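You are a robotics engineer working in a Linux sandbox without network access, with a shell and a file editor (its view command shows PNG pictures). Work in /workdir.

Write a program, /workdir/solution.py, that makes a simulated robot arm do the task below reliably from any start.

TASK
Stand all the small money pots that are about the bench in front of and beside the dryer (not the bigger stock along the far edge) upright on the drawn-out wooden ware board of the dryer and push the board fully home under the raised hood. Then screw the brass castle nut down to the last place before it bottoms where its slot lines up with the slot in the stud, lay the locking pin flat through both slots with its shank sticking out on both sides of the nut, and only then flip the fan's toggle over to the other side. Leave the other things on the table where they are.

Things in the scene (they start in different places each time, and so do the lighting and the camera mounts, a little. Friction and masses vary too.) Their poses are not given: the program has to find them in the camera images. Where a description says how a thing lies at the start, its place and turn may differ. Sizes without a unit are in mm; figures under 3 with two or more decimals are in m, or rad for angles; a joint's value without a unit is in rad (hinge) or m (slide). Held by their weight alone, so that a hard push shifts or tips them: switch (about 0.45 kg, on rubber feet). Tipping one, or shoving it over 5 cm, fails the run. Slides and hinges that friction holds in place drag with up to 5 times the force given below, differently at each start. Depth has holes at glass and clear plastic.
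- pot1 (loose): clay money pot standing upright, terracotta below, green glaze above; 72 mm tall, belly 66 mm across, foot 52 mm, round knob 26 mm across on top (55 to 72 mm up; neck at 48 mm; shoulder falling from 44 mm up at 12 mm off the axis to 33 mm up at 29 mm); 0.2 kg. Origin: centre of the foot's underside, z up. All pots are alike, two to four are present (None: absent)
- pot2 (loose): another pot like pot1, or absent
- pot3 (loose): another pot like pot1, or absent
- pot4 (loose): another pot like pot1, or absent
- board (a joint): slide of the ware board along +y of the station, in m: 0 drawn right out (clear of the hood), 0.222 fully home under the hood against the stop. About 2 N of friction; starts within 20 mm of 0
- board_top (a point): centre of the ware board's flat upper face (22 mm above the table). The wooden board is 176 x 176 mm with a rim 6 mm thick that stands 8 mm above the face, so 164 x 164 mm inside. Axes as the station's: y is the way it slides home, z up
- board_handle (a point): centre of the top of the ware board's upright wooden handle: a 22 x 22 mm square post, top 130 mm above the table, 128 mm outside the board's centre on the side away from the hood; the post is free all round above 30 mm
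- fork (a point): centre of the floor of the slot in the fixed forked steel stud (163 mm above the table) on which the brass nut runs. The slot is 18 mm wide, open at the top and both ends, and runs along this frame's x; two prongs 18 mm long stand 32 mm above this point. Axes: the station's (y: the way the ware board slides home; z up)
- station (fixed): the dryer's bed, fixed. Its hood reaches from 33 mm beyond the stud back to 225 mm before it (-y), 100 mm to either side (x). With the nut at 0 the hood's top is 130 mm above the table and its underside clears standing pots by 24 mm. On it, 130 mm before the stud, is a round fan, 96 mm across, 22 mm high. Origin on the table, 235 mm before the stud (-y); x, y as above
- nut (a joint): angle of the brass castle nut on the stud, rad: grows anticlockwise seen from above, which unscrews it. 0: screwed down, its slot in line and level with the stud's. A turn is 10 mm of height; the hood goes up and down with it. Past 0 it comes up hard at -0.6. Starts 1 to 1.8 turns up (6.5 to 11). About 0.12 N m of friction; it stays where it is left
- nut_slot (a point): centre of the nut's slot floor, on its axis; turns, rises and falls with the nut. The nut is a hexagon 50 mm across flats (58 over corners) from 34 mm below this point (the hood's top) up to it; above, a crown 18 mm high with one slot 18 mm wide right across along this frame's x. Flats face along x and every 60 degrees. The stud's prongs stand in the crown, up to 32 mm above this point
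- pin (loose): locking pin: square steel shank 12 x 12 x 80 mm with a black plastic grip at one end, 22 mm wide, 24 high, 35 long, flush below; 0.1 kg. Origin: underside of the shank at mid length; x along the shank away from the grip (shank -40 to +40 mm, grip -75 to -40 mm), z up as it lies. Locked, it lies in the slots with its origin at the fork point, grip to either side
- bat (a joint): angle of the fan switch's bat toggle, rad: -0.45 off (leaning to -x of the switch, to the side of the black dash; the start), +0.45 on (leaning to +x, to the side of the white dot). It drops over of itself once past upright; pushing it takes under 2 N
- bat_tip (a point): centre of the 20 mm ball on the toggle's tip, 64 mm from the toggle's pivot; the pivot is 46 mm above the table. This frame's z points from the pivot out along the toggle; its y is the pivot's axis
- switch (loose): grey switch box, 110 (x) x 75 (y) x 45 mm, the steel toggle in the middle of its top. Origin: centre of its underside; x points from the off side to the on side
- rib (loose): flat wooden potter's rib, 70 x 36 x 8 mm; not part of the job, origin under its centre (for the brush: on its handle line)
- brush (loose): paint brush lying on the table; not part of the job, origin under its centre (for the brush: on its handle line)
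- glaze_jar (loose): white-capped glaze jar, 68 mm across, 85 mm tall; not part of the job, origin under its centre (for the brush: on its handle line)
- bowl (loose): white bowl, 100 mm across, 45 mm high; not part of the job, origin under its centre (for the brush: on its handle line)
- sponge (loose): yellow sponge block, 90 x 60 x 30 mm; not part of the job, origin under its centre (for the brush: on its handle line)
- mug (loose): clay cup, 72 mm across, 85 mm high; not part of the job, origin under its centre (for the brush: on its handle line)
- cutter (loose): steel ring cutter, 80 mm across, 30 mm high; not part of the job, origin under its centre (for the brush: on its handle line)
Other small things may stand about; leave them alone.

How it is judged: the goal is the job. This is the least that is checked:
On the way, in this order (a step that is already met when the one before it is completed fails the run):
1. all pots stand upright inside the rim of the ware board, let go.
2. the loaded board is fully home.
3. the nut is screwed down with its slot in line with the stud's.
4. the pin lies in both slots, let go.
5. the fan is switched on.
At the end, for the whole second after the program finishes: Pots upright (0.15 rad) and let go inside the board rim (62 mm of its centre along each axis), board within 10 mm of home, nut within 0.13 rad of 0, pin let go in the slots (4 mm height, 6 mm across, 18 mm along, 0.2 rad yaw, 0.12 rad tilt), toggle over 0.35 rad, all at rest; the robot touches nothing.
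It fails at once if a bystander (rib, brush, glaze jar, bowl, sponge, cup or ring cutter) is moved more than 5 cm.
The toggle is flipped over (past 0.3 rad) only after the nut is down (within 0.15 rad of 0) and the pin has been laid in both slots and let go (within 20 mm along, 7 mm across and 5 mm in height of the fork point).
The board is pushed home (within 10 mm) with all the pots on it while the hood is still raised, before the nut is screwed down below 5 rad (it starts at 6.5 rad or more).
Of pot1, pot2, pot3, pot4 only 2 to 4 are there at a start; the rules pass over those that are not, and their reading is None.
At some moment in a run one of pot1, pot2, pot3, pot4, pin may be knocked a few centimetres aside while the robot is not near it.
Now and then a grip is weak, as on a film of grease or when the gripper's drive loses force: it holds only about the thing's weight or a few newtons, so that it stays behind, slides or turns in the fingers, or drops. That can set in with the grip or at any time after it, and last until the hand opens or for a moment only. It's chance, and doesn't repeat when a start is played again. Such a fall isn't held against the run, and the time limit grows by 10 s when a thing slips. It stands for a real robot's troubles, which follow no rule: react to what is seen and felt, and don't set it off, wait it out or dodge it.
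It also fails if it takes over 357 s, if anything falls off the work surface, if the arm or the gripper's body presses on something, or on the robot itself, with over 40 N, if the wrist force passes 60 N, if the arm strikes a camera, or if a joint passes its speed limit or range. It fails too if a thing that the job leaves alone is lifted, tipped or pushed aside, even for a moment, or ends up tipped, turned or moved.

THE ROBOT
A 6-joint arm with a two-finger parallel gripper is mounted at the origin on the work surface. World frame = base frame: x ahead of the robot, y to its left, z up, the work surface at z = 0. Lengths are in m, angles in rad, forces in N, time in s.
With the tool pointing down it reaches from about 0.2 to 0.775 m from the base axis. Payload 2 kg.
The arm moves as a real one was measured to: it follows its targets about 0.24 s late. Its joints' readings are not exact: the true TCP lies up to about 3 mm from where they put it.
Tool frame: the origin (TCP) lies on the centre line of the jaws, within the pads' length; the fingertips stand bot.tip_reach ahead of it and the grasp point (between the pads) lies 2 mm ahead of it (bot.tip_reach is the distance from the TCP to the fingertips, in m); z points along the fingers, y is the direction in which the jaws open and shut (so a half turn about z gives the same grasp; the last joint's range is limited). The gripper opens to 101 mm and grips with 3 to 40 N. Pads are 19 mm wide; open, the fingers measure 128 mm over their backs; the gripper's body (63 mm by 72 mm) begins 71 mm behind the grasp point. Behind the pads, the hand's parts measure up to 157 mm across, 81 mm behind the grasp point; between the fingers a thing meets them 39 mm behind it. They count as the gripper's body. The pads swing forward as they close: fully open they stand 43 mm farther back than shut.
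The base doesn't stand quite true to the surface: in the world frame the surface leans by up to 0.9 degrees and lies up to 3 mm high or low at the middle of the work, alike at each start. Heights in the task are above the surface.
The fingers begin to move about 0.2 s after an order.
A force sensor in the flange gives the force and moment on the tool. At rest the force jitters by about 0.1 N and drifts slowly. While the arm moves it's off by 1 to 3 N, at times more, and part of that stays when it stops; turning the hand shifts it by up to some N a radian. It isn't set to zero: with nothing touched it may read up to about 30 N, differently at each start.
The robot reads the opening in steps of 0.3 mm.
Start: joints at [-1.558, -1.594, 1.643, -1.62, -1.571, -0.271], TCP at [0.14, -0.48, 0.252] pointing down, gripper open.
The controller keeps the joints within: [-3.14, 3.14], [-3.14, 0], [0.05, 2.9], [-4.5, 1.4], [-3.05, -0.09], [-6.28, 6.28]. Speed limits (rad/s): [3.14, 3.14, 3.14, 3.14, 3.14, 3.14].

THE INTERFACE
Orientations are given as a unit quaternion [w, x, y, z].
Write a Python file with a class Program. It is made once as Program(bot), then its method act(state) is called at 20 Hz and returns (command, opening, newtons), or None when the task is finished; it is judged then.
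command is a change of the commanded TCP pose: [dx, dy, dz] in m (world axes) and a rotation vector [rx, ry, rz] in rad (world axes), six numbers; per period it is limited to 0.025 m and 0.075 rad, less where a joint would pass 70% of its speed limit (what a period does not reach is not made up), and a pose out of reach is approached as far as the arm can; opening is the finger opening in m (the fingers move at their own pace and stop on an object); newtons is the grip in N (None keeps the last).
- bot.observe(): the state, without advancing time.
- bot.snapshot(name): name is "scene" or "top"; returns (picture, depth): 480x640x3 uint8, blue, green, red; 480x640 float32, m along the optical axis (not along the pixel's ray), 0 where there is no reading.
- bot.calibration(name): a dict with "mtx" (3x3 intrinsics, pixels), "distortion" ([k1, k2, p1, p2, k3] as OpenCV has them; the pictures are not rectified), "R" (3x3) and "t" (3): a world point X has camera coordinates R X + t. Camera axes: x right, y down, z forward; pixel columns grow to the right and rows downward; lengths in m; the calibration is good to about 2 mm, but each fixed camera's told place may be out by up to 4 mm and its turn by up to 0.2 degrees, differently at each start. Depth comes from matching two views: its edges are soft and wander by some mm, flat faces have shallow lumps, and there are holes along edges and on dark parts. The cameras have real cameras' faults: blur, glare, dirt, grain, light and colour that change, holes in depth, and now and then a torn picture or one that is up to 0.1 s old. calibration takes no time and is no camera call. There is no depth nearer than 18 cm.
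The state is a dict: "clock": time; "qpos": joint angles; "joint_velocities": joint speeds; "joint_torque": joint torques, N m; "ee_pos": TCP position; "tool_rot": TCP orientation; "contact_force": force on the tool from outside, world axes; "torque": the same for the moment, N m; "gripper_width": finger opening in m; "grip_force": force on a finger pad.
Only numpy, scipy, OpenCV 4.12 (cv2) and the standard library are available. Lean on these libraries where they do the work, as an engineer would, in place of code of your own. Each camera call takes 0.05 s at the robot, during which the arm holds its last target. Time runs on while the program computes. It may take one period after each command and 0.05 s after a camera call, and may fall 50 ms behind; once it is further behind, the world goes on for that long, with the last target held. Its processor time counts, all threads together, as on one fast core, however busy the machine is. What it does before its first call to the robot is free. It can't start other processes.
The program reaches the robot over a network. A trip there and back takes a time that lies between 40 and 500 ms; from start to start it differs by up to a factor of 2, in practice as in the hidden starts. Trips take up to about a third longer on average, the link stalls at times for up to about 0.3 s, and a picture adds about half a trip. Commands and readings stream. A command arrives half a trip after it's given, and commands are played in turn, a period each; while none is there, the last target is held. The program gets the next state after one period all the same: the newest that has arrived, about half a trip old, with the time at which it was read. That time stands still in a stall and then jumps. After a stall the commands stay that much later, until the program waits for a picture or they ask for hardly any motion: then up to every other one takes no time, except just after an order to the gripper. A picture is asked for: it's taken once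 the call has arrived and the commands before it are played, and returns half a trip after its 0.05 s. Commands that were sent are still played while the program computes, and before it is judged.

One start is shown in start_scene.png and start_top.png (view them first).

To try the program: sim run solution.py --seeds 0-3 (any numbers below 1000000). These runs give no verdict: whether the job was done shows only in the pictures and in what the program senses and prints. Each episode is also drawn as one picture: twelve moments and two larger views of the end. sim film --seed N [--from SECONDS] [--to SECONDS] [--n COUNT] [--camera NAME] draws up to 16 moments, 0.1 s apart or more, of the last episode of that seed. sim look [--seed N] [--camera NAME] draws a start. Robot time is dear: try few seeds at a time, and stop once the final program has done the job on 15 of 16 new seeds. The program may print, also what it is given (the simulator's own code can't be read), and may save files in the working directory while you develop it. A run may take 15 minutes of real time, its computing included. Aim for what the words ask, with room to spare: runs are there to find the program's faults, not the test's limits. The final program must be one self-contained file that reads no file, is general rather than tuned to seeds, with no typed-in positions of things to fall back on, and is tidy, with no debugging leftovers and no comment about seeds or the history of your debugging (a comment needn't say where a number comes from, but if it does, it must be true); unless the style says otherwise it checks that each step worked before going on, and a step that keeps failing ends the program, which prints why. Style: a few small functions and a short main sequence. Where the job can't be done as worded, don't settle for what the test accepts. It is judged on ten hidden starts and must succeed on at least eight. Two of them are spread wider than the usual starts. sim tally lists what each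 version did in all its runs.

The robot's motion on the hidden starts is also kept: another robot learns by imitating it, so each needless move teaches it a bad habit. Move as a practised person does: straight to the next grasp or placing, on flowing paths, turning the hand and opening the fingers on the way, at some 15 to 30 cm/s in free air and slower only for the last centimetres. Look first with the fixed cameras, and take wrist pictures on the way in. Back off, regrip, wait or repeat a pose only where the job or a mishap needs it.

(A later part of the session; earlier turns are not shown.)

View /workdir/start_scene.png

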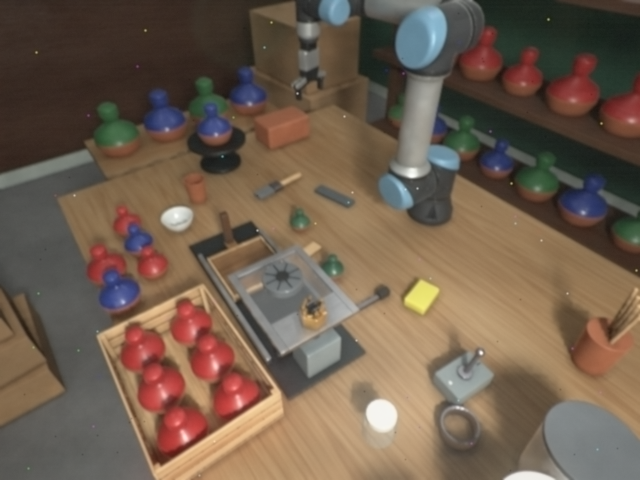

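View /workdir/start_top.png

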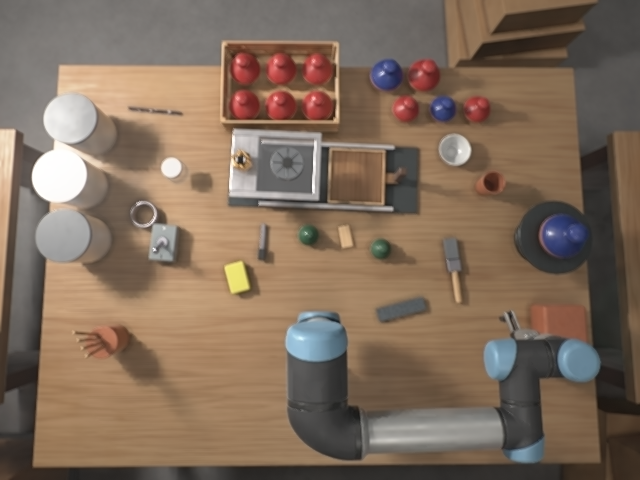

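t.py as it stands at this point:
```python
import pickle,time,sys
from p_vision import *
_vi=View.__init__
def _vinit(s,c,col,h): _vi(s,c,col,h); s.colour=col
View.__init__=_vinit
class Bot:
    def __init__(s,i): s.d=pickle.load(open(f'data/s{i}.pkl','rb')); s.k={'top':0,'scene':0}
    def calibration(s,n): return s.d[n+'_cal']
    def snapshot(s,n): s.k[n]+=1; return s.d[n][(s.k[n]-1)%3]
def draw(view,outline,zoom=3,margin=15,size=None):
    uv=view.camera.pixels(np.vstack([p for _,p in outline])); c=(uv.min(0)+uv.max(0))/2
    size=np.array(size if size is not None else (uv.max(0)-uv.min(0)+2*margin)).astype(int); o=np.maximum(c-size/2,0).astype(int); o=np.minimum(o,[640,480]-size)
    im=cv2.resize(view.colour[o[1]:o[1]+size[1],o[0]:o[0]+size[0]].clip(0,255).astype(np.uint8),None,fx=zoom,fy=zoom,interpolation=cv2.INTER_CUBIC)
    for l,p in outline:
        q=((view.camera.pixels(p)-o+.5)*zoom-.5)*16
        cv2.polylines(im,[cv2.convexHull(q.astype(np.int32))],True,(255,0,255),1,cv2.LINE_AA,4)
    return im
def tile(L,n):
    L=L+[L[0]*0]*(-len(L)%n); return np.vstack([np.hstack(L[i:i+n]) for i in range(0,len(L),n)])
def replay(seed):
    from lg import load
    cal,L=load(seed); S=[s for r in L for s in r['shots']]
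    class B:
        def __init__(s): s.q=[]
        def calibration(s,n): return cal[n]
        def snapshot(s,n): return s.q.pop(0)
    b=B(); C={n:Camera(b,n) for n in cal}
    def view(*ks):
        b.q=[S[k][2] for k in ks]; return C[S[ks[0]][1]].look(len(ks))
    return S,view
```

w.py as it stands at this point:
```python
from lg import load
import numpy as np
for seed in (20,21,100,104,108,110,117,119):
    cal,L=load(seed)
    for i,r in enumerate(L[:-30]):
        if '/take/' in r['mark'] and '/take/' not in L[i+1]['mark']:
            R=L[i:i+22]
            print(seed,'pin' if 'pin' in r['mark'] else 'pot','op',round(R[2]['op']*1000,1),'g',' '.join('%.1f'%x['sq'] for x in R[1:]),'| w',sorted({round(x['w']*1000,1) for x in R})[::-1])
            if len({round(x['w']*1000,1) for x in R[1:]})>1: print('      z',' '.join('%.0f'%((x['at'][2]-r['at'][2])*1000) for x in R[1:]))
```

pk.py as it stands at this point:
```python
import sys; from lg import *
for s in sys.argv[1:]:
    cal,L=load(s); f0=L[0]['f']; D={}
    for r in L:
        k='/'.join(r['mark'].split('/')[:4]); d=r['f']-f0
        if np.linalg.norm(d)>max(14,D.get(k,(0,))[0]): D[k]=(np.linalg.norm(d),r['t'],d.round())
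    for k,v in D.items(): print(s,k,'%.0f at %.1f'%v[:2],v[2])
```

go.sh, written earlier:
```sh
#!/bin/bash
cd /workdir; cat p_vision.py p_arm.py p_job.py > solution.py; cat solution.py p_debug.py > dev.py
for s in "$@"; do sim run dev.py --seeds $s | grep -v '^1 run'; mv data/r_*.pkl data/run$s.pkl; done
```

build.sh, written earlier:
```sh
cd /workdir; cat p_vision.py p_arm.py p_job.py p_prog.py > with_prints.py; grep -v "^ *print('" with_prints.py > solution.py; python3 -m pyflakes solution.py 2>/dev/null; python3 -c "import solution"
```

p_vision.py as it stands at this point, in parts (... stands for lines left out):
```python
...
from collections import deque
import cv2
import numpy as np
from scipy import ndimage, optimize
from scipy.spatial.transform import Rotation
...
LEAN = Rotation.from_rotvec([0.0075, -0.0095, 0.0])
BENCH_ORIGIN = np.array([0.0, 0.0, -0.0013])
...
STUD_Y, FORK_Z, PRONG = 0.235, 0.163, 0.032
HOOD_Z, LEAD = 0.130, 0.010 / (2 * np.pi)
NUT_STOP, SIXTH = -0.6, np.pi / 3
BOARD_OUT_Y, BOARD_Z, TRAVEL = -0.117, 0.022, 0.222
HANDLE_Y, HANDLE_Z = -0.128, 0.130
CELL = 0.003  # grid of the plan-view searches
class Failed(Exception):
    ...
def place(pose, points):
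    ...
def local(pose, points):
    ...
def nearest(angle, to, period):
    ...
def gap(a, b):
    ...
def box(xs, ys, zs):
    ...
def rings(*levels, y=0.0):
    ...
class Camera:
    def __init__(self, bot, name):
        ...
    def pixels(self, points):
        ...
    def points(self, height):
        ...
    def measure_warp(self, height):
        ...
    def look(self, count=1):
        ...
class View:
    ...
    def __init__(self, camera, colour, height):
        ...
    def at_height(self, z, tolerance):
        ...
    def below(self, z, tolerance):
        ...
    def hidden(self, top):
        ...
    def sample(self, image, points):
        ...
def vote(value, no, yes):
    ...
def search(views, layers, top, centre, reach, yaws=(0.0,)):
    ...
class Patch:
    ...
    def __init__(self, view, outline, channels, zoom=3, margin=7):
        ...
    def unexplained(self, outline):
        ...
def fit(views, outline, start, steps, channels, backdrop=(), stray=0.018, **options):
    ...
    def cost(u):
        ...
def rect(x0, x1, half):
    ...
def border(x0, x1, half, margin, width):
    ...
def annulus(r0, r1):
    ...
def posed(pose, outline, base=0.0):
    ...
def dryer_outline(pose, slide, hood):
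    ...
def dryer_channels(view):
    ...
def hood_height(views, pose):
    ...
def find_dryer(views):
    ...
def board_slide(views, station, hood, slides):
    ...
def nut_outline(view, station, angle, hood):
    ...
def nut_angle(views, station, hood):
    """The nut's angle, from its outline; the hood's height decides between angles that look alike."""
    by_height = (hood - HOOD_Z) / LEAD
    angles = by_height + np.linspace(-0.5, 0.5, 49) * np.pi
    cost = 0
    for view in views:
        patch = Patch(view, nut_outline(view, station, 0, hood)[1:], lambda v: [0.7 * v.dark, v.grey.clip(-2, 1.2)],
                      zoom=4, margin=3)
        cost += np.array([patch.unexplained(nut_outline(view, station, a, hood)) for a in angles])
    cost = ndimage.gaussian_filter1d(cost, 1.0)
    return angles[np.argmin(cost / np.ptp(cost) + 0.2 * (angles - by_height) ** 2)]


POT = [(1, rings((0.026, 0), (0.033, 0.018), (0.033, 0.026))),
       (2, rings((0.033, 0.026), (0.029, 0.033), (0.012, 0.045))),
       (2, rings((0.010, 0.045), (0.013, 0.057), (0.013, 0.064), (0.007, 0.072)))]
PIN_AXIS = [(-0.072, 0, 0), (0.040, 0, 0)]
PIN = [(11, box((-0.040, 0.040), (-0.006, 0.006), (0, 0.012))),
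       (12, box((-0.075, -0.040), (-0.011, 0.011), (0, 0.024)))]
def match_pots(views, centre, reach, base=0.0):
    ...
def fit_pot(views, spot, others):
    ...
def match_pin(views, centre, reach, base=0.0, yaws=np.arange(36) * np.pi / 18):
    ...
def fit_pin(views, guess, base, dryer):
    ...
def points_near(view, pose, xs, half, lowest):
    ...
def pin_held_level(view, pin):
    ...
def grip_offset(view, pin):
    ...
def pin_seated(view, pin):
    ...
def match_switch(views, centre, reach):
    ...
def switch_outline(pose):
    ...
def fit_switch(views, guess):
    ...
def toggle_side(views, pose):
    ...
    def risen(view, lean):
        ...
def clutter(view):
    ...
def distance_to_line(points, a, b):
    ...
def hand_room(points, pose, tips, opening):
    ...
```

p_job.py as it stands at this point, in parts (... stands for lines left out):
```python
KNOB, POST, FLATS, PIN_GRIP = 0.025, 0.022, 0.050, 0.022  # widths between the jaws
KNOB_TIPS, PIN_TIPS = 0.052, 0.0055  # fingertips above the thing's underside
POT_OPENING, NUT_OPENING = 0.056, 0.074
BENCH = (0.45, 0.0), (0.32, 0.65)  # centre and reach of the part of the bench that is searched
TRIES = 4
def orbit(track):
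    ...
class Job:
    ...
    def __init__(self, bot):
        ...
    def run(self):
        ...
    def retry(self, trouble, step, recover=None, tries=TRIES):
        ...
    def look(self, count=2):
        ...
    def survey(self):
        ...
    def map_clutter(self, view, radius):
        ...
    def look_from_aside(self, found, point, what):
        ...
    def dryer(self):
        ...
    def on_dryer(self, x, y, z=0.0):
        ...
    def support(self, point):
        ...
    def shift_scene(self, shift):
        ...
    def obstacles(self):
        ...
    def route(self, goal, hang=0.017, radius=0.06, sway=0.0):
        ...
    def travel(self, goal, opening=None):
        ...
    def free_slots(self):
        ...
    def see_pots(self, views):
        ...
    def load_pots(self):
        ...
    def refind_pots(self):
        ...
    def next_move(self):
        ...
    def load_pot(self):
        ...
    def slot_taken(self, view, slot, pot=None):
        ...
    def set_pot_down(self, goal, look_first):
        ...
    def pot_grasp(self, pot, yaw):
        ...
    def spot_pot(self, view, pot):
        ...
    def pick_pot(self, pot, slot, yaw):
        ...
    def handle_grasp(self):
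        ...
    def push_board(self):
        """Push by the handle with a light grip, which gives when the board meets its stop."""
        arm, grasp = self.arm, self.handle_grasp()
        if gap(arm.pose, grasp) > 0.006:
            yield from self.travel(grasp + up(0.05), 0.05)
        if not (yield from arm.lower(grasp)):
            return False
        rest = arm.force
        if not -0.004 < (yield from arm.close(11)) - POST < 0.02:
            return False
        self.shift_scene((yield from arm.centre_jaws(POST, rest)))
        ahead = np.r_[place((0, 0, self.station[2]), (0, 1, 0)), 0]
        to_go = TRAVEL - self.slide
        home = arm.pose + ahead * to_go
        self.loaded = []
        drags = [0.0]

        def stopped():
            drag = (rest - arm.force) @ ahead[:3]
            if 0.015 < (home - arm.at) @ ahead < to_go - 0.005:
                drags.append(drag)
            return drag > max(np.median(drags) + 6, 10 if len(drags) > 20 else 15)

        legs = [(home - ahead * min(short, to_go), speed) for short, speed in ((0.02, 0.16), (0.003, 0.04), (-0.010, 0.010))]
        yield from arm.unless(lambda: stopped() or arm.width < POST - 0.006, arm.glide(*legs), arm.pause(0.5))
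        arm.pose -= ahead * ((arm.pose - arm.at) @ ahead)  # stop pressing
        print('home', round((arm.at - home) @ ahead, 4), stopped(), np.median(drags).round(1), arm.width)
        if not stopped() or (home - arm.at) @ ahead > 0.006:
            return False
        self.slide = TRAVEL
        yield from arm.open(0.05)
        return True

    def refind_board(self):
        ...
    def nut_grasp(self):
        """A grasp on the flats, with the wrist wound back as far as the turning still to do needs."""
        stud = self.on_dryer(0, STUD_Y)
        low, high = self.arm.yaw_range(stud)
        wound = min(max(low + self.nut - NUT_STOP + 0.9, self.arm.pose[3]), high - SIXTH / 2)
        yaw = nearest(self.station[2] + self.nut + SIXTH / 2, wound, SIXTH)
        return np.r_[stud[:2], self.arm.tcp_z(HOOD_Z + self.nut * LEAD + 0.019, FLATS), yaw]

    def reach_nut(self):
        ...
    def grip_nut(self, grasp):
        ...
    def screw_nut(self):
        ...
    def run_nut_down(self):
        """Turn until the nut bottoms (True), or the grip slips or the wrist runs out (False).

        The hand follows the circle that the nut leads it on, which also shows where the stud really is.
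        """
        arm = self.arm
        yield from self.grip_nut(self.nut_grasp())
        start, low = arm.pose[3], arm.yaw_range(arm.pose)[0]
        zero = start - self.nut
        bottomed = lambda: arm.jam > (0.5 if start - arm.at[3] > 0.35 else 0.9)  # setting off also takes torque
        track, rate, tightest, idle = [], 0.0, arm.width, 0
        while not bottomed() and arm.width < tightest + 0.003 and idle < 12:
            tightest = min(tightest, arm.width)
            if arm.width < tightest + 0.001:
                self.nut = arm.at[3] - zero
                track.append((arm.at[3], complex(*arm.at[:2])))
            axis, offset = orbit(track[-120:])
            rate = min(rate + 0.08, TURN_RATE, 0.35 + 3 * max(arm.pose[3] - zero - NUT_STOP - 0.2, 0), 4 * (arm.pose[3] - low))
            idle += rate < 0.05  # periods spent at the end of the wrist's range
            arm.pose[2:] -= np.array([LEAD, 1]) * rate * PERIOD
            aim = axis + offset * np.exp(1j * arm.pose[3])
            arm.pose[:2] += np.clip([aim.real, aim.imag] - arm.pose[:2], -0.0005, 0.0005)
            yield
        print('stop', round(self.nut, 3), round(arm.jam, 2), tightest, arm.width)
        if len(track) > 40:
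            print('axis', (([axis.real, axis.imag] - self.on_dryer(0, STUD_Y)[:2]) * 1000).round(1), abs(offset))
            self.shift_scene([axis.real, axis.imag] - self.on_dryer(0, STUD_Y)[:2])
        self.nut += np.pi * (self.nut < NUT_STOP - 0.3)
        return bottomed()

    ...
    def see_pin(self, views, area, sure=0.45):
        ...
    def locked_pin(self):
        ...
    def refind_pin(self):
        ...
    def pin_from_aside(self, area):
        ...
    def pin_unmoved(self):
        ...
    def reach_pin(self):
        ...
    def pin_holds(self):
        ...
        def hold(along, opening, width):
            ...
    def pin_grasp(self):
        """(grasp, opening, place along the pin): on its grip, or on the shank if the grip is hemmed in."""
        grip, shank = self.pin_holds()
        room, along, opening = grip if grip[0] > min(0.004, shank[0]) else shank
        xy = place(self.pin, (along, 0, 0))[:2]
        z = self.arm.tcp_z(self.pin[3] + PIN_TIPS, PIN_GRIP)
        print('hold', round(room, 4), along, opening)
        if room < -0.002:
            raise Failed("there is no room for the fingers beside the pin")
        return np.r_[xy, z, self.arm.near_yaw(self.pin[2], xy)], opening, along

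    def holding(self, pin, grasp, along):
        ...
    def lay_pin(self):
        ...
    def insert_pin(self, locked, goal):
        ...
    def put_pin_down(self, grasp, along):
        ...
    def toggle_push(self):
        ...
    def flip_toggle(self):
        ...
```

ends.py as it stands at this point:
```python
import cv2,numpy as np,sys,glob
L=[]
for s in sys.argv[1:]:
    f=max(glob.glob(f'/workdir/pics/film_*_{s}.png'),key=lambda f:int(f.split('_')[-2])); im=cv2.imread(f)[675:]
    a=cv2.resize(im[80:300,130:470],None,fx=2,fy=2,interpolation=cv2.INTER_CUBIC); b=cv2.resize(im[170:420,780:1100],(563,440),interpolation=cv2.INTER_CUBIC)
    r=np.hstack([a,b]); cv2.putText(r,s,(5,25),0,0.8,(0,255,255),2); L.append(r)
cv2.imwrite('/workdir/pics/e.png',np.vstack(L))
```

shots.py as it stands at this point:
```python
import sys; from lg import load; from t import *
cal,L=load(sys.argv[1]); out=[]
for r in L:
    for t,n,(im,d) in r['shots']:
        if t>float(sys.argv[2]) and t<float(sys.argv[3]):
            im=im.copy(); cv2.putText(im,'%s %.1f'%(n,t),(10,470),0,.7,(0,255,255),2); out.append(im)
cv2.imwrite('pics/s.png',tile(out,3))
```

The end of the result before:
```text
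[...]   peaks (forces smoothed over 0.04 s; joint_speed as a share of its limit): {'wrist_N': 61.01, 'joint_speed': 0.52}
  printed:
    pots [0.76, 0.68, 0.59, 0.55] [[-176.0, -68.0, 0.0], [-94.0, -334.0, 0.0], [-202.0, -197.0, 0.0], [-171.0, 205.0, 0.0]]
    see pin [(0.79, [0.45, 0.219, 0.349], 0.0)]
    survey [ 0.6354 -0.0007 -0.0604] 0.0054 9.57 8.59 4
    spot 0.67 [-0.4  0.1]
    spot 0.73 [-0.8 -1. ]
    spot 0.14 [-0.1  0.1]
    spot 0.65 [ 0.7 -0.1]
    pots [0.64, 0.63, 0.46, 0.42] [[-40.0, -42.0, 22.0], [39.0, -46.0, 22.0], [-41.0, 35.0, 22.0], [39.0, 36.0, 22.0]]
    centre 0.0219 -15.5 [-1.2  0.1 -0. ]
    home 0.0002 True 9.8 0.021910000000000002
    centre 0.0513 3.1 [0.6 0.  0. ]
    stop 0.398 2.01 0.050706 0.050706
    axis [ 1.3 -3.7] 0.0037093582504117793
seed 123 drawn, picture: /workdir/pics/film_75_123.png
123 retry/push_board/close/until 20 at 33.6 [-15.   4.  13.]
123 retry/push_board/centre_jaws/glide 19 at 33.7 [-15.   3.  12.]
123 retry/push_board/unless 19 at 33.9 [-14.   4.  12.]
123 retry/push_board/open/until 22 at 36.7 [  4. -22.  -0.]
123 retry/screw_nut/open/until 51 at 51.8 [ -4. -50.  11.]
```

```bash
cd /workdir && cat > nd.py <<'E'
from t import *
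T={100:9.73,104:7.01,107:7.54,108:7.01,109:6.51,110:10.72,114:6.81,117:7.68,119:7.01,123:8.53,20:7.85,21:9.45,22:9.1,23:8.5}
T0=[8.95,10.15,6.6,8.2,8.2,10.68,8.4,10.38,7.67,9.2,6.9,10.88]
D=[]
for s,tr in T.items():
    S,view=replay(s); vs=[view(0,1),view(2,3)]; D.append((s,tr,vs,*find_dryer(vs)))
for i in range(12):
    b=Bot(i); vs=[Camera(b,n).look(2) for n in ('top','scene')]; D.append((i,T0[i],vs,*find_dryer(vs)))
E
cat > w.py <<'E'
from nd import *
ch=lambda v:[0.7*v.dark,v.grey.clip(-2,1.2)]
def round_outline(st,h):
    stud=lambda ys,zs: place(st,box((-0.009,0.009),STUD_Y+np.array(ys),zs))
    return [(1,place(st,rings((0.027,h),(0.027,h+0.034),y=STUD_Y))),(1,place(st,rings((0.023,h+.034),(0.023,h+0.052),y=STUD_Y))),(2,stud((-.014,.014),(h+.04,FORK_Z+PRONG)))]
for s,tr,vs,st,sl,h in D:
    b=(h-HOOD_Z)/LEAD; A=b+np.linspace(-.5,.5,49)*np.pi; out=[]; t0=time.time()
    offs=[]
    for mode in (0,1,2):
        c=0
        for v in vs:
            p=Patch(v,nut_outline(v,st,0,h)[1:],ch,zoom=4,margin=3); s2=st.copy()
            if mode==1:
                s2[:2]=fit([v],lambda q:round_outline((*q,st[2]),h),st[:2],(.002,.002),lambda v:[v.grey.clip(-2,1.2)],margin=3); offs.append(((s2-st)[:2]*1000).round(1).tolist())
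            if mode==2:
                c0=np.array([p.unexplained(nut_outline(v,st,a,h)) for a in A[::2]]); a0=A[::2][np.argmin(c0)]
                s2[:2]=fit([v],lambda q:nut_outline(v,(*q,st[2]),a0,h)[1:],st[:2],(.002,.002),ch,margin=3); offs.append(((s2-st)[:2]*1000).round(1).tolist())
            c+=np.array([p.unexplained(nut_outline(v,s2,a,h)) for a in A])
        c=ndimage.gaussian_filter1d(c,1.0); c=(c-c.min())/np.ptp(c)
        near=abs(A-tr)<0.4
        out.append((float(round(A[near][np.argmin(c[near])]-tr,2)),float(round(c[~near].min()-c[near].min(),2))))
    print(s,'dh',round(b-tr,2),out,offs)
E
python3 w.py
```

```text
100 dh 0.86 [(0.01, 0.47), (0.01, 0.41), (0.01, 0.44)] [[-0.2, 1.8], [-1.0, -3.4], [-0.9, 0.5], [-2.6, -4.8]]
104 dh 0.41 [(-0.05, 0.31), (-0.05, 0.44), (-0.11, 0.45)] [[1.1, 2.7], [-0.5, -3.0], [-0.9, 1.1], [-1.2, -5.2]]
107 dh -0.05 [(-0.05, 0.06), (0.01, -0.03), (0.01, 0.09)] [[0.2, 0.7], [-1.3, -3.2], [-1.8, -0.2], [-0.9, -3.6]]
108 dh 0.42 [(-0.1, 0.17), (-0.1, 0.38), (-0.1, 0.38)] [[0.2, 0.6], [-0.2, -3.5], [-1.8, -0.4], [-0.8, -5.5]]
109 dh -0.56 [(0.03, 0.43), (0.1, 0.46), (0.03, 0.48)] [[0.2, 2.9], [-0.7, -4.1], [-1.5, 1.2], [-1.7, -4.2]]
110 dh 0.05 [(-0.08, -0.05), (-0.01, 0.23), (-0.01, 0.1)] [[0.4, 3.8], [0.9, -5.6], [-1.5, 1.0], [-1.1, -5.4]]
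114 dh 0.19 [(-0.01, 0.3), (-0.01, 0.38), (-0.01, 0.25)] [[1.0, 1.5], [0.4, -0.7], [-1.1, -0.7], [-0.8, -4.3]]
117 dh 0.46 [(-0.12, 0.09), (-0.06, -0.04), (-0.06, 0.33)] [[-0.5, 3.3], [-0.8, -5.3], [-1.0, 1.1], [0.6, -4.6]]
119 dh -0.49 [(-0.09, 0.3), (-0.09, 0.39), (-0.03, 0.35)] [[2.7, 5.0], [-0.3, -2.1], [1.7, 4.3], [-1.3, -3.5]]
123 dh 0.06 [(-0.01, -0.2), (0.06, -0.17), (0.06, -0.09)] [[1.1, 2.7], [2.1, -2.9], [-1.8, 0.1], [0.5, -3.6]]
20 dh 0.23 [(-0.03, 0.19), (-0.03, 0.19), (-0.03, 0.16)] [[1.4, 5.9], [-0.1, -3.2], [1.6, 5.9], [-0.3, -3.5]]
21 dh 0.17 [(-0.02, 0.43), (-0.02, 0.26), (-0.02, 0.35)] [[2.2, 5.3], [-0.7, -5.4], [0.4, 1.7], [-0.2, -4.0]]
22 dh -0.88 [(-0.03, 0.49), (0.04, 0.26), (-0.03, 0.54)] [[1.0, 2.5], [-1.6, -3.9], [0.0, 0.8], [-0.3, -2.2]]
23 dh 0.09 [(-0.04, 0.1), (0.03, -0.1), (0.03, 0.03)] [[2.2, 4.0], [-1.1, -5.2], [-0.7, 0.2], [-0.5, -4.4]]
0 dh 0.37 [(0.04, 0.21), (-0.09, 0.03), (-0.09, 0.12)] [[0.3, -0.1], [-0.5, -3.9], [-0.4, -0.7], [0.2, -3.6]]
1 dh -0.5 [(0.02, 0.31), (0.02, 0.37), (-0.05, 0.31)] [[0.5, 3.5], [0.0, -1.3], [-0.8, 1.7], [-2.2, -3.7]]
2 dh 0.26 [(-0.01, 0.49), (0.06, 0.49), (0.06, 0.49)] [[0.4, -1.5], [-0.8, -6.4], [-0.7, 0.1], [-1.9, -6.9]]
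3 dh 0.05 [(-0.01, 0.1), (0.05, 0.04), (0.05, 0.06)] [[0.5, 4.8], [-0.8, -4.4], [-1.9, 1.6], [-0.7, -4.0]]
4 dh -0.16 [(-0.03, 0.02), (0.04, 0.09), (0.04, 0.09)] [[0.5, 2.4], [-1.8, -3.8], [-1.2, 0.2], [-1.6, -4.2]]
5 dh 0.44 [(-0.02, 0.26), (-0.02, 0.3), (-0.02, 0.27)] [[0.2, 1.0], [1.4, 1.4], [-0.1, 0.3], [0.1, -0.7]]
6 dh 0.37 [(-0.02, 0.16), (0.04, 0.04), (0.04, 0.01)] [[0.9, 5.4], [-0.8, -3.8], [-0.8, 2.0], [-1.9, -4.2]]
7 dh -0.13 [(0.0, 0.15), (0.0, 0.23), (0.0, 0.28)] [[2.1, 6.0], [-0.3, -4.1], [-1.0, 0.8], [-1.0, -5.2]]
8 dh -0.58 [(0.01, 0.29), (0.14, 0.13), (0.21, 0.15)] [[0.2, 2.3], [-2.5, -4.8], [-0.1, 1.1], [-2.3, -5.2]]
9 dh -0.05 [(0.02, 0.61), (0.02, 0.4), (0.02, 0.54)] [[0.0, 0.6], [0.6, -3.6], [-0.3, 1.3], [0.9, -2.1]]
10 dh 0.44 [(-0.02, 0.3), (-0.02, 0.56), (-0.02, 0.6)] [[0.3, 2.7], [-1.2, -4.6], [0.3, 1.7], [-1.2, -5.4]]
11 dh -0.18 [(-0.05, 0.11), (0.02, 0.29), (0.02, 0.26)] [[-0.2, 0.6], [0.4, -4.0], [-0.2, 0.7], [0.1, -4.8]]
```

```bash
cd /workdir && python3 - <<'E'
s=open('p_vision.py').read()
s=s.replace('''"""The nut's angle, from its outline; the hood's height decides between angles that look alike."""''','''"""The nut's angle, from its outline.

    The hood's height decides between angles that look alike. In doubt the lower is taken, so that the stop never comes early.
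    """''')
s=s.replace("0.2 * (angles - by_height) ** 2","0.25 * (angles - by_height + 0.45) ** 2")
open('p_vision.py','w').write(s)
s=open('p_job.py').read()
def rep(a,b):
    global s
    assert a in s,a
    s=s.replace(a,b)
rep("wound = min(max(low + self.nut - NUT_STOP + 0.9, self.arm.pose[3]), high - SIXTH / 2)","wound = min(max(low + max(self.nut - NUT_STOP, 0) + 1.7, self.arm.pose[3]), high - SIXTH / 2)")
rep("        self.nut += np.pi * (self.nut < NUT_STOP - 0.3)\n","")
rep("((0.02, 0.16), (0.003, 0.04), (-0.010, 0.010))","((0.022, 0.16), (0.007, 0.04), (-0.010, 0.008))")
rep("(home - arm.at) @ ahead > 0.006","(home - arm.at) @ ahead > 0.007")
rep("""        return np.r_[xy, z, self.arm.near_yaw(self.pin[2], xy)], opening, along
""","""        yaw, turn = self.arm.near_yaw(self.pin[2], xy), nearest(self.station[2] - self.pin[2], 0, 2 * np.pi)
        yaw += np.pi * (yaw + turn < self.arm.yaw_range(self.locked_pin())[0] + 0.1)  # the wrist must reach the slots too
        return np.r_[xy, z, yaw], opening, along
""")
open('p_job.py','w').write(s)
E
cat > w.py <<'E'
from nd import *
print([(s,round(float(nut_angle(vs,st,h)-tr),2)) for s,tr,vs,st,sl,h in D])
import glob
L=[]
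for s in (124,125):
    im=cv2.imread(glob.glob(f'pics/film_*_{s}.png')[0]); L.append(np.hstack([cv2.resize(im[r*225+100:r*225+200,c*300+160:c*300+240],None,fx=1.8,fy=1.8) for r in range(3) for c in range(4)]))
cv2.imwrite('pics/s.png',np.vstack(L))
E
python3 w.py; ./go.sh 123 122; python3 pk.py 123; python3 pk.py 122
```

View /workdir/pics/s.png

```text
[(100, 0.01), (104, -0.05), (107, -0.05), (108, -0.1), (109, -0.03), (110, -0.14), (114, -0.01), (117, -0.12), (119, -0.09), (123, -0.01), (20, -0.03), (21, -0.02), (22, -0.09), (23, -0.04), (0, -0.03), (1, -0.05), (2, -0.01), (3, -0.01), (4, -0.03), (5, -0.02), (6, -0.02), (7, 0.0), (8, -0.06), (9, -0.05), (10, -0.02), (11, -0.05)]
seed 123: ran (71.67 s, 1.09 s of it while the program computed)
  peaks (forces smoothed over 0.04 s; joint_speed as a share of its limit): {'wrist_N': 22.77, 'joint_speed': 0.52}
  printed:
    pots [0.74, 0.7, 0.57, 0.52] [[-177.0, -69.0, 0.0], [-96.0, -334.0, 0.0], [-204.0, -196.0, 0.0], [-171.0, 204.0, 0.0]]
    see pin [(0.83, [0.45, 0.222, 0.349], 0.0)]
    survey [ 0.6357 -0.0014 -0.0572] 0.0061 8.53 8.66 4
    spot 0.61 [-0.8  0.2]
    spot 0.75 [-0.7 -1.5]
    spot 0.18 [1.3 0.9]
    spot 0.6 [0.2 0.3]
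    pots [0.67, 0.65, 0.44, 0.43] [[39.0, -44.0, 22.0], [-39.0, -43.0, 22.0], [-40.0, 36.0, 22.0], [38.0, 35.0, 22.0]]
    centre 0.0241 -16.3 [-2.2  0.1 -0. ]
    home 0.001 True 9.4 0.021910000000000002
    centre 0.051 12.8 [2.3 0.2 0. ]
    stop -0.67 1.41 0.050706 0.050706
    axis [ 3.  -3.1] 0.0032594895727325024
    centre 0.0498 1.2 [-0.1 -0.   0. ]
    nut width 0.049454000000000005
    hold 0.011 -0.055 0.045
    spot pin 0.72 0.77 [[-2.4, -1.6, 0.0], [-2.8, -0.6, 0.0]]
    hold 0.011 -0.055 0.045
    level 105 [0.00064829 0.00955139]
    grip 154 [ 0.002   0.0019 -0.0006]
    Done.
seed 123 drawn, picture: /workdir/pics/film_76_123.png
seed 122: ran (66.16 s, 1.96 s of it while the program computed)
  peaks (forces smoothed over 0.04 s; joint_speed as a share of its limit): {'wrist_N': 20.96, 'joint_speed': 0.44}
  printed:
    pots [0.71, 0.68, 0.65] [[-178.0, 5.0, 0.0], [-78.0, -355.0, 0.0], [-297.0, -244.0, 0.0]]
    see pin [(0.85, [0.366, 0.258, 0.349], 0.0)]
    survey [ 0.6095 -0.0345 -0.0595] 0.015 6.54 7.98 3
    spot 0.66 [0.2 0.2]
    spot 0.67 [ 0.  -0.1]
    spot 0.68 [-0.6 -1.1]
    pots [0.69, 0.57, 0.53] [[37.0, -42.0, 22.0], [-44.0, -40.0, 22.0], [-44.0, 39.0, 22.0]]
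    centre 0.0222 20.4 [ 2.2 -0.1  0. ]
    home -0.0008 True 4.5 0.021910000000000002
    centre 0.0545 13.2 [-1.1 -3.4  0. ]
    stop -1.819 2.01 0.052897000000000007 0.052897000000000007
    axis [ 1.  -2.4] 0.001433632031741552
    centre 0.0498 1.2 [-0.  0.  0.]
    nut width 0.049454000000000005
    hold 0.011 -0.02 0.034
    spot pin 0.87 -0.31 [[-18.7, -26.7, 0.0], [-23.0, -17.1, 0.0]]
    see pin [(0.87, [0.374, 0.344, 0.873], 0.0)]
    hold 0.011 -0.055 0.045
    hold 0.011 -0.055 0.045
    level 132 [0.00205408 0.01172259]
    grip 123 [0.0032 0.0001 0.0013]
    Done.
seed 122 drawn, picture: /workdir/pics/film_77_122.png
123 retry/push_board/close/until 23 at 33.4 [-16.   2.  16.]
123 retry/push_board/centre_jaws/glide 20 at 33.6 [-15.   3.  12.]
123 retry/push_board/centre_jaws/pause 20 at 34.0 [-15.   3.  14.]
123 retry/push_board/unless 17 at 37.4 [  8. -14.  -0.]
123 retry/push_board/open/until 23 at 37.6 [  8. -21.  -2.]
123 retry/screw_nut/run_nut_down/grip_nut 19 at 44.8 [18.  2.  8.]
123 retry/screw_nut/run_nut_down 19 at 49.3 [-9. -6. 15.]
123 retry/screw_nut/open/until 24 at 54.0 [  0. -20.  13.]
123 retry/screw_nut/grip_nut/close 15 at 55.4 [-4. -6. 13.]
122 retry/push_board/close/until 21 at 26.2 [20. -4. -3.]
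122 retry/push_board/centre_jaws/glide 20 at 26.3 [20. -4. -2.]
122 retry/push_board/centre_jaws/pause 20 at 26.5 [20. -4. -3.]
122 retry/push_board/open/until 18 at 30.0 [  3. -18.   3.]
122 retry/screw_nut/run_nut_down/grip_nut 20 at 36.0 [-12. -11.  12.]
122 retry/screw_nut/run_nut_down 18 at 38.1 [-13.  -3.  13.]
122 retry/screw_nut/open/until 17 at 46.9 [13. 10.  1.]
122 retry/screw_nut/glide 15 at 48.8 [-5.  2. 14.]
122 retry/lay_pin/take/close 18 at 56.0 [-4. -3. 17.]
```

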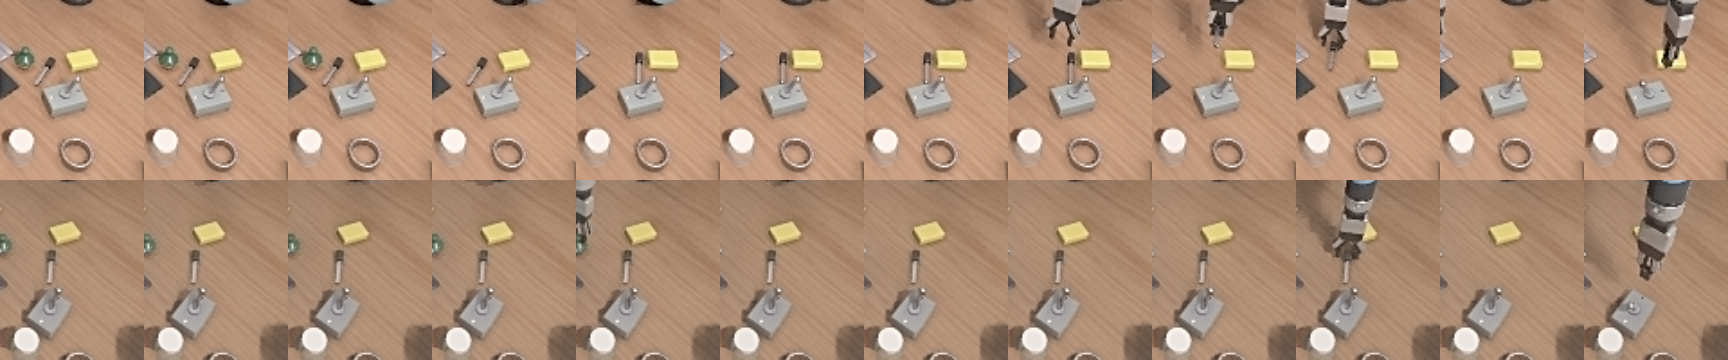

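```bash
cd /workdir && bash build.sh; md5sum solution.py; sim run solution.py --seeds 126-129 | grep -v drawn; sim tally | tail -1; python3 ends.py 126 127 128 129
```

View /workdir/pics/e.png

```text
58c1555e1444bd66488bd9008b614365  solution.py
seed 126: ran (55.08 s, 1.23 s of it while the program computed)
  peaks (forces smoothed over 0.04 s; joint_speed as a share of its limit): {'wrist_N': 19.9, 'joint_speed': 0.52}
  printed:
    Done.
seed 127: ran (53.33 s, 1.96 s of it while the program computed)
  peaks (forces smoothed over 0.04 s; joint_speed as a share of its limit): {'wrist_N': 23.17, 'joint_speed': 0.44}
  printed:
    Stopped: the pin cannot be found
seed 128: ran (59.06 s, 1.19 s of it while the program computed)
  peaks (forces smoothed over 0.04 s; joint_speed as a share of its limit): {'wrist_N': 27.71, 'joint_speed': 0.44}
  printed:
    Done.
seed 129: ran (69.77 s, 1.58 s of it while the program computed)
  peaks (forces smoothed over 0.04 s; joint_speed as a share of its limit): {'wrist_N': 22.66, 'joint_speed': 0.44}
  printed:
    Done.
4 run
version 31, solution.py as it stands: 4 runs, on seeds 126-129; peak wrist force 28 N, highest fall 0 mm, largest shift of a thing to be left alone 19 mm
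```

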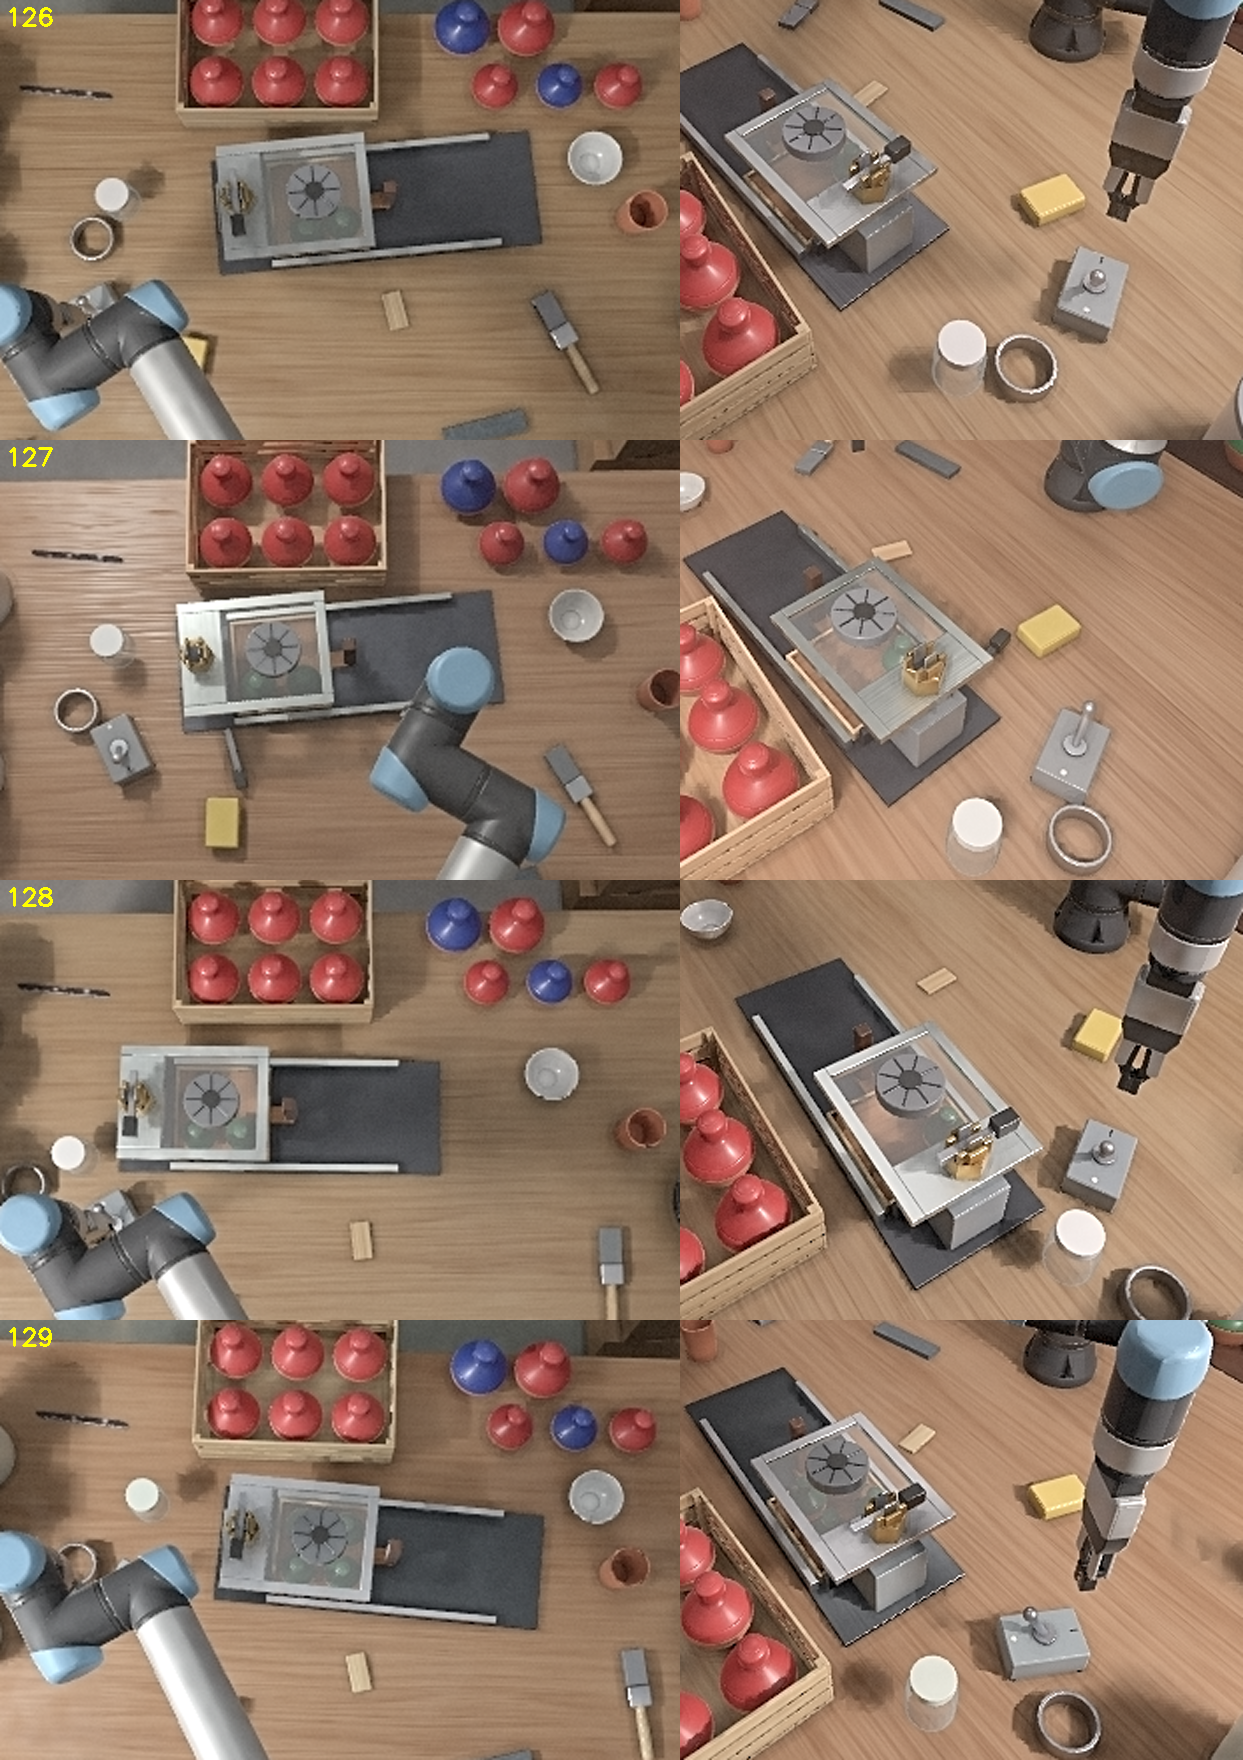

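```bash
cd /workdir && ./go.sh 127; cat > w.py <<'E'
from nd import *
S,view=replay(127)
print([(i,round(s[0],1),s[1]) for i,s in enumerate(S)])
vs=[view(0,1),view(2,3)]; st,sl,h=find_dryer(vs)
p=match_pin(vs,(0.45,0),(0.32,0.65))[0][1]; n=len(S)
T=[i for i,s in enumerate(S) if s[1]=='top' and s[0]>40]
f=lambda V,c,r:[(round(float(s),2),q.round(3).tolist()) for s,q in match_pin(V,c,r)[:2]]
for i in T[::2]:
    V=[view(i,i+1),view(i+2,i+3)]
    print(f(V,p,0.13),f(V[:1],p,0.13),f(V[1:],p,0.13))
for s,tr,vs,st,sl,h in D:
    p=match_pin(vs,(0.45,0),(0.32,0.65))
    print(s,'both',[round(float(x[0]),2) for x in p[:2]],'top near',[x[0] for x in f(vs[:1],p[0][1],0.2)],'top all',[x[0] for x in f(vs[:1],(0.45,0),(0.32,0.65))])
E
python3 w.py
```

```text
seed 127: ran (63.54 s, 1.74 s of it while the program computed)
  peaks (forces smoothed over 0.04 s; joint_speed as a share of its limit): {'wrist_N': 23.16, 'joint_speed': 0.44}
  printed:
    pots [0.75, 0.55] [[-226.0, -132.0, 0.0], [-192.0, 121.0, 0.0]]
    see pin [(0.5, [0.414, 0.153, 5.934], 0.0)]
    survey [0.6238 0.0355 0.081 ] 0.013 9.03 9.23 2
    spot 0.76 [-0.5 -1.4]
    spot 0.47 [-0.1  1.1]
    pots [0.58, 0.5] [[-41.0, 41.0, 22.0], [-42.0, -46.0, 22.0]]
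    centre 0.0216 9.9 [1.1 0.1 0. ]
    home 0.0009 True 2.8 0.021597
    centre 0.0504 -6.7 [-0.4 -0.4 -0. ]
    stop -0.544 0.82 0.049767000000000006 0.049454000000000005
    axis [ 0.9 -2.3] 0.002234481401571201
    centre 0.0498 0.4 [ 0.  0. -0.]
    nut width 0.049454000000000005
    hold 0.011 -0.046 0.045
    spot pin 0.34 -0.36 [[-13.4, -3.8, 0.0], [-17.0, -11.9, 0.0]]
    see pin []
    see pin [(0.44, [0.458, 0.222, 0.175], 0.0)]
    hold 0.011 -0.055 0.045
    hold 0.011 -0.055 0.045
    level 98 [0.002896  0.0123832]
    grip 113 [ 0.0003  0.0012 -0.0027]
    Done.
seed 127 drawn, picture: /workdir/pics/film_82_127.png
[(0, 0.0, 'top'), (1, 0.0, 'top'), (2, 0.0, 'scene'), (3, 0.0, 'scene'), (4, 4.2, 'scene'), (5, 10.2, 'scene'), (6, 13.9, 'scene'), (7, 17.3, 'top'), (8, 17.3, 'scene'), (9, 45.6, 'scene'), (10, 45.6, 'scene'), (11, 45.6, 'scene'), (12, 48.4, 'top'), (13, 48.4, 'top'), (14, 48.4, 'scene'), (15, 48.4, 'scene'), (16, 55.2, 'scene'), (17, 59.0, 'scene'), (18, 61.9, 'scene')]
[(0.43, [0.456, 0.225, 0.175]), (0.42, [0.432, 0.165, 4.887])] [(0.58, [0.456, 0.225, 0.175]), (0.31, [0.507, 0.282, 1.571])] [(0.36, [0.384, 0.201, 3.665]), (0.34, [0.456, 0.234, 0.349])]
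100 both [0.86, 0.4] top near [0.81, 0.5] top all [0.81, 0.5]
104 both [0.9, 0.43] top near [0.87, 0.43] top all [0.87, 0.46]
107 both [0.79, 0.44] top near [0.84, 0.47] top all [0.84, 0.47]
108 both [0.81, 0.39] top near [0.83, 0.49] top all [0.83, 0.49]
109 both [0.87, 0.42] top near [0.86, 0.48] top all [0.86, 0.48]
110 both [0.77, 0.37] top near [0.87, 0.4] top all [0.87, 0.46]
114 both [0.84, 0.47] top near [0.83, 0.48] top all [0.83, 0.48]
117 both [0.8, 0.43] top near [0.83, 0.47] top all [0.83, 0.47]
119 both [0.86, 0.44] top near [0.92, 0.39] top all [0.92, 0.44]
123 both [0.83, 0.41] top near [0.81, 0.36] top all [0.81, 0.44]
20 both [0.74, 0.35] top near [0.84, 0.39] top all [0.84, 0.39]
21 both [0.84, 0.41] top near [0.89, 0.26] top all [0.89, 0.45]
22 both [0.86, 0.43] top near [0.82, 0.41] top all [0.82, 0.57]
23 both [0.8, 0.46] top near [0.77, 0.41] top all [0.77, 0.45]
0 both [0.9, 0.42] top near [0.82, 0.48] top all [0.82, 0.48]
1 both [0.82, 0.4] top near [0.88, 0.31] top all [0.88, 0.41]
2 both [0.86, 0.39] top near [0.84, 0.38] top all [0.84, 0.44]
3 both [0.75, 0.42] top near [0.8, 0.42] top all [0.8, 0.51]
4 both [0.79, 0.36] top near [0.71, 0.27] top all [0.71, 0.42]
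5 both [0.83, 0.41] top near [0.82, 0.41] top all [0.82, 0.5]
6 both [0.85, 0.41] top near [0.83, 0.47] top all [0.83, 0.47]
7 both [0.83, 0.45] top near [0.85, 0.42] top all [0.85, 0.47]
8 both [0.74, 0.34] top near [0.84, 0.37] top all [0.84, 0.49]
9 both [0.6, 0.39] top near [0.79, 0.49] top all [0.79, 0.49]
10 both [0.79, 0.42] top near [0.88, 0.43] top all [0.88, 0.45]
11 both [0.6, 0.44] top near [0.55, 0.45] top all [0.55, 0.46]
```

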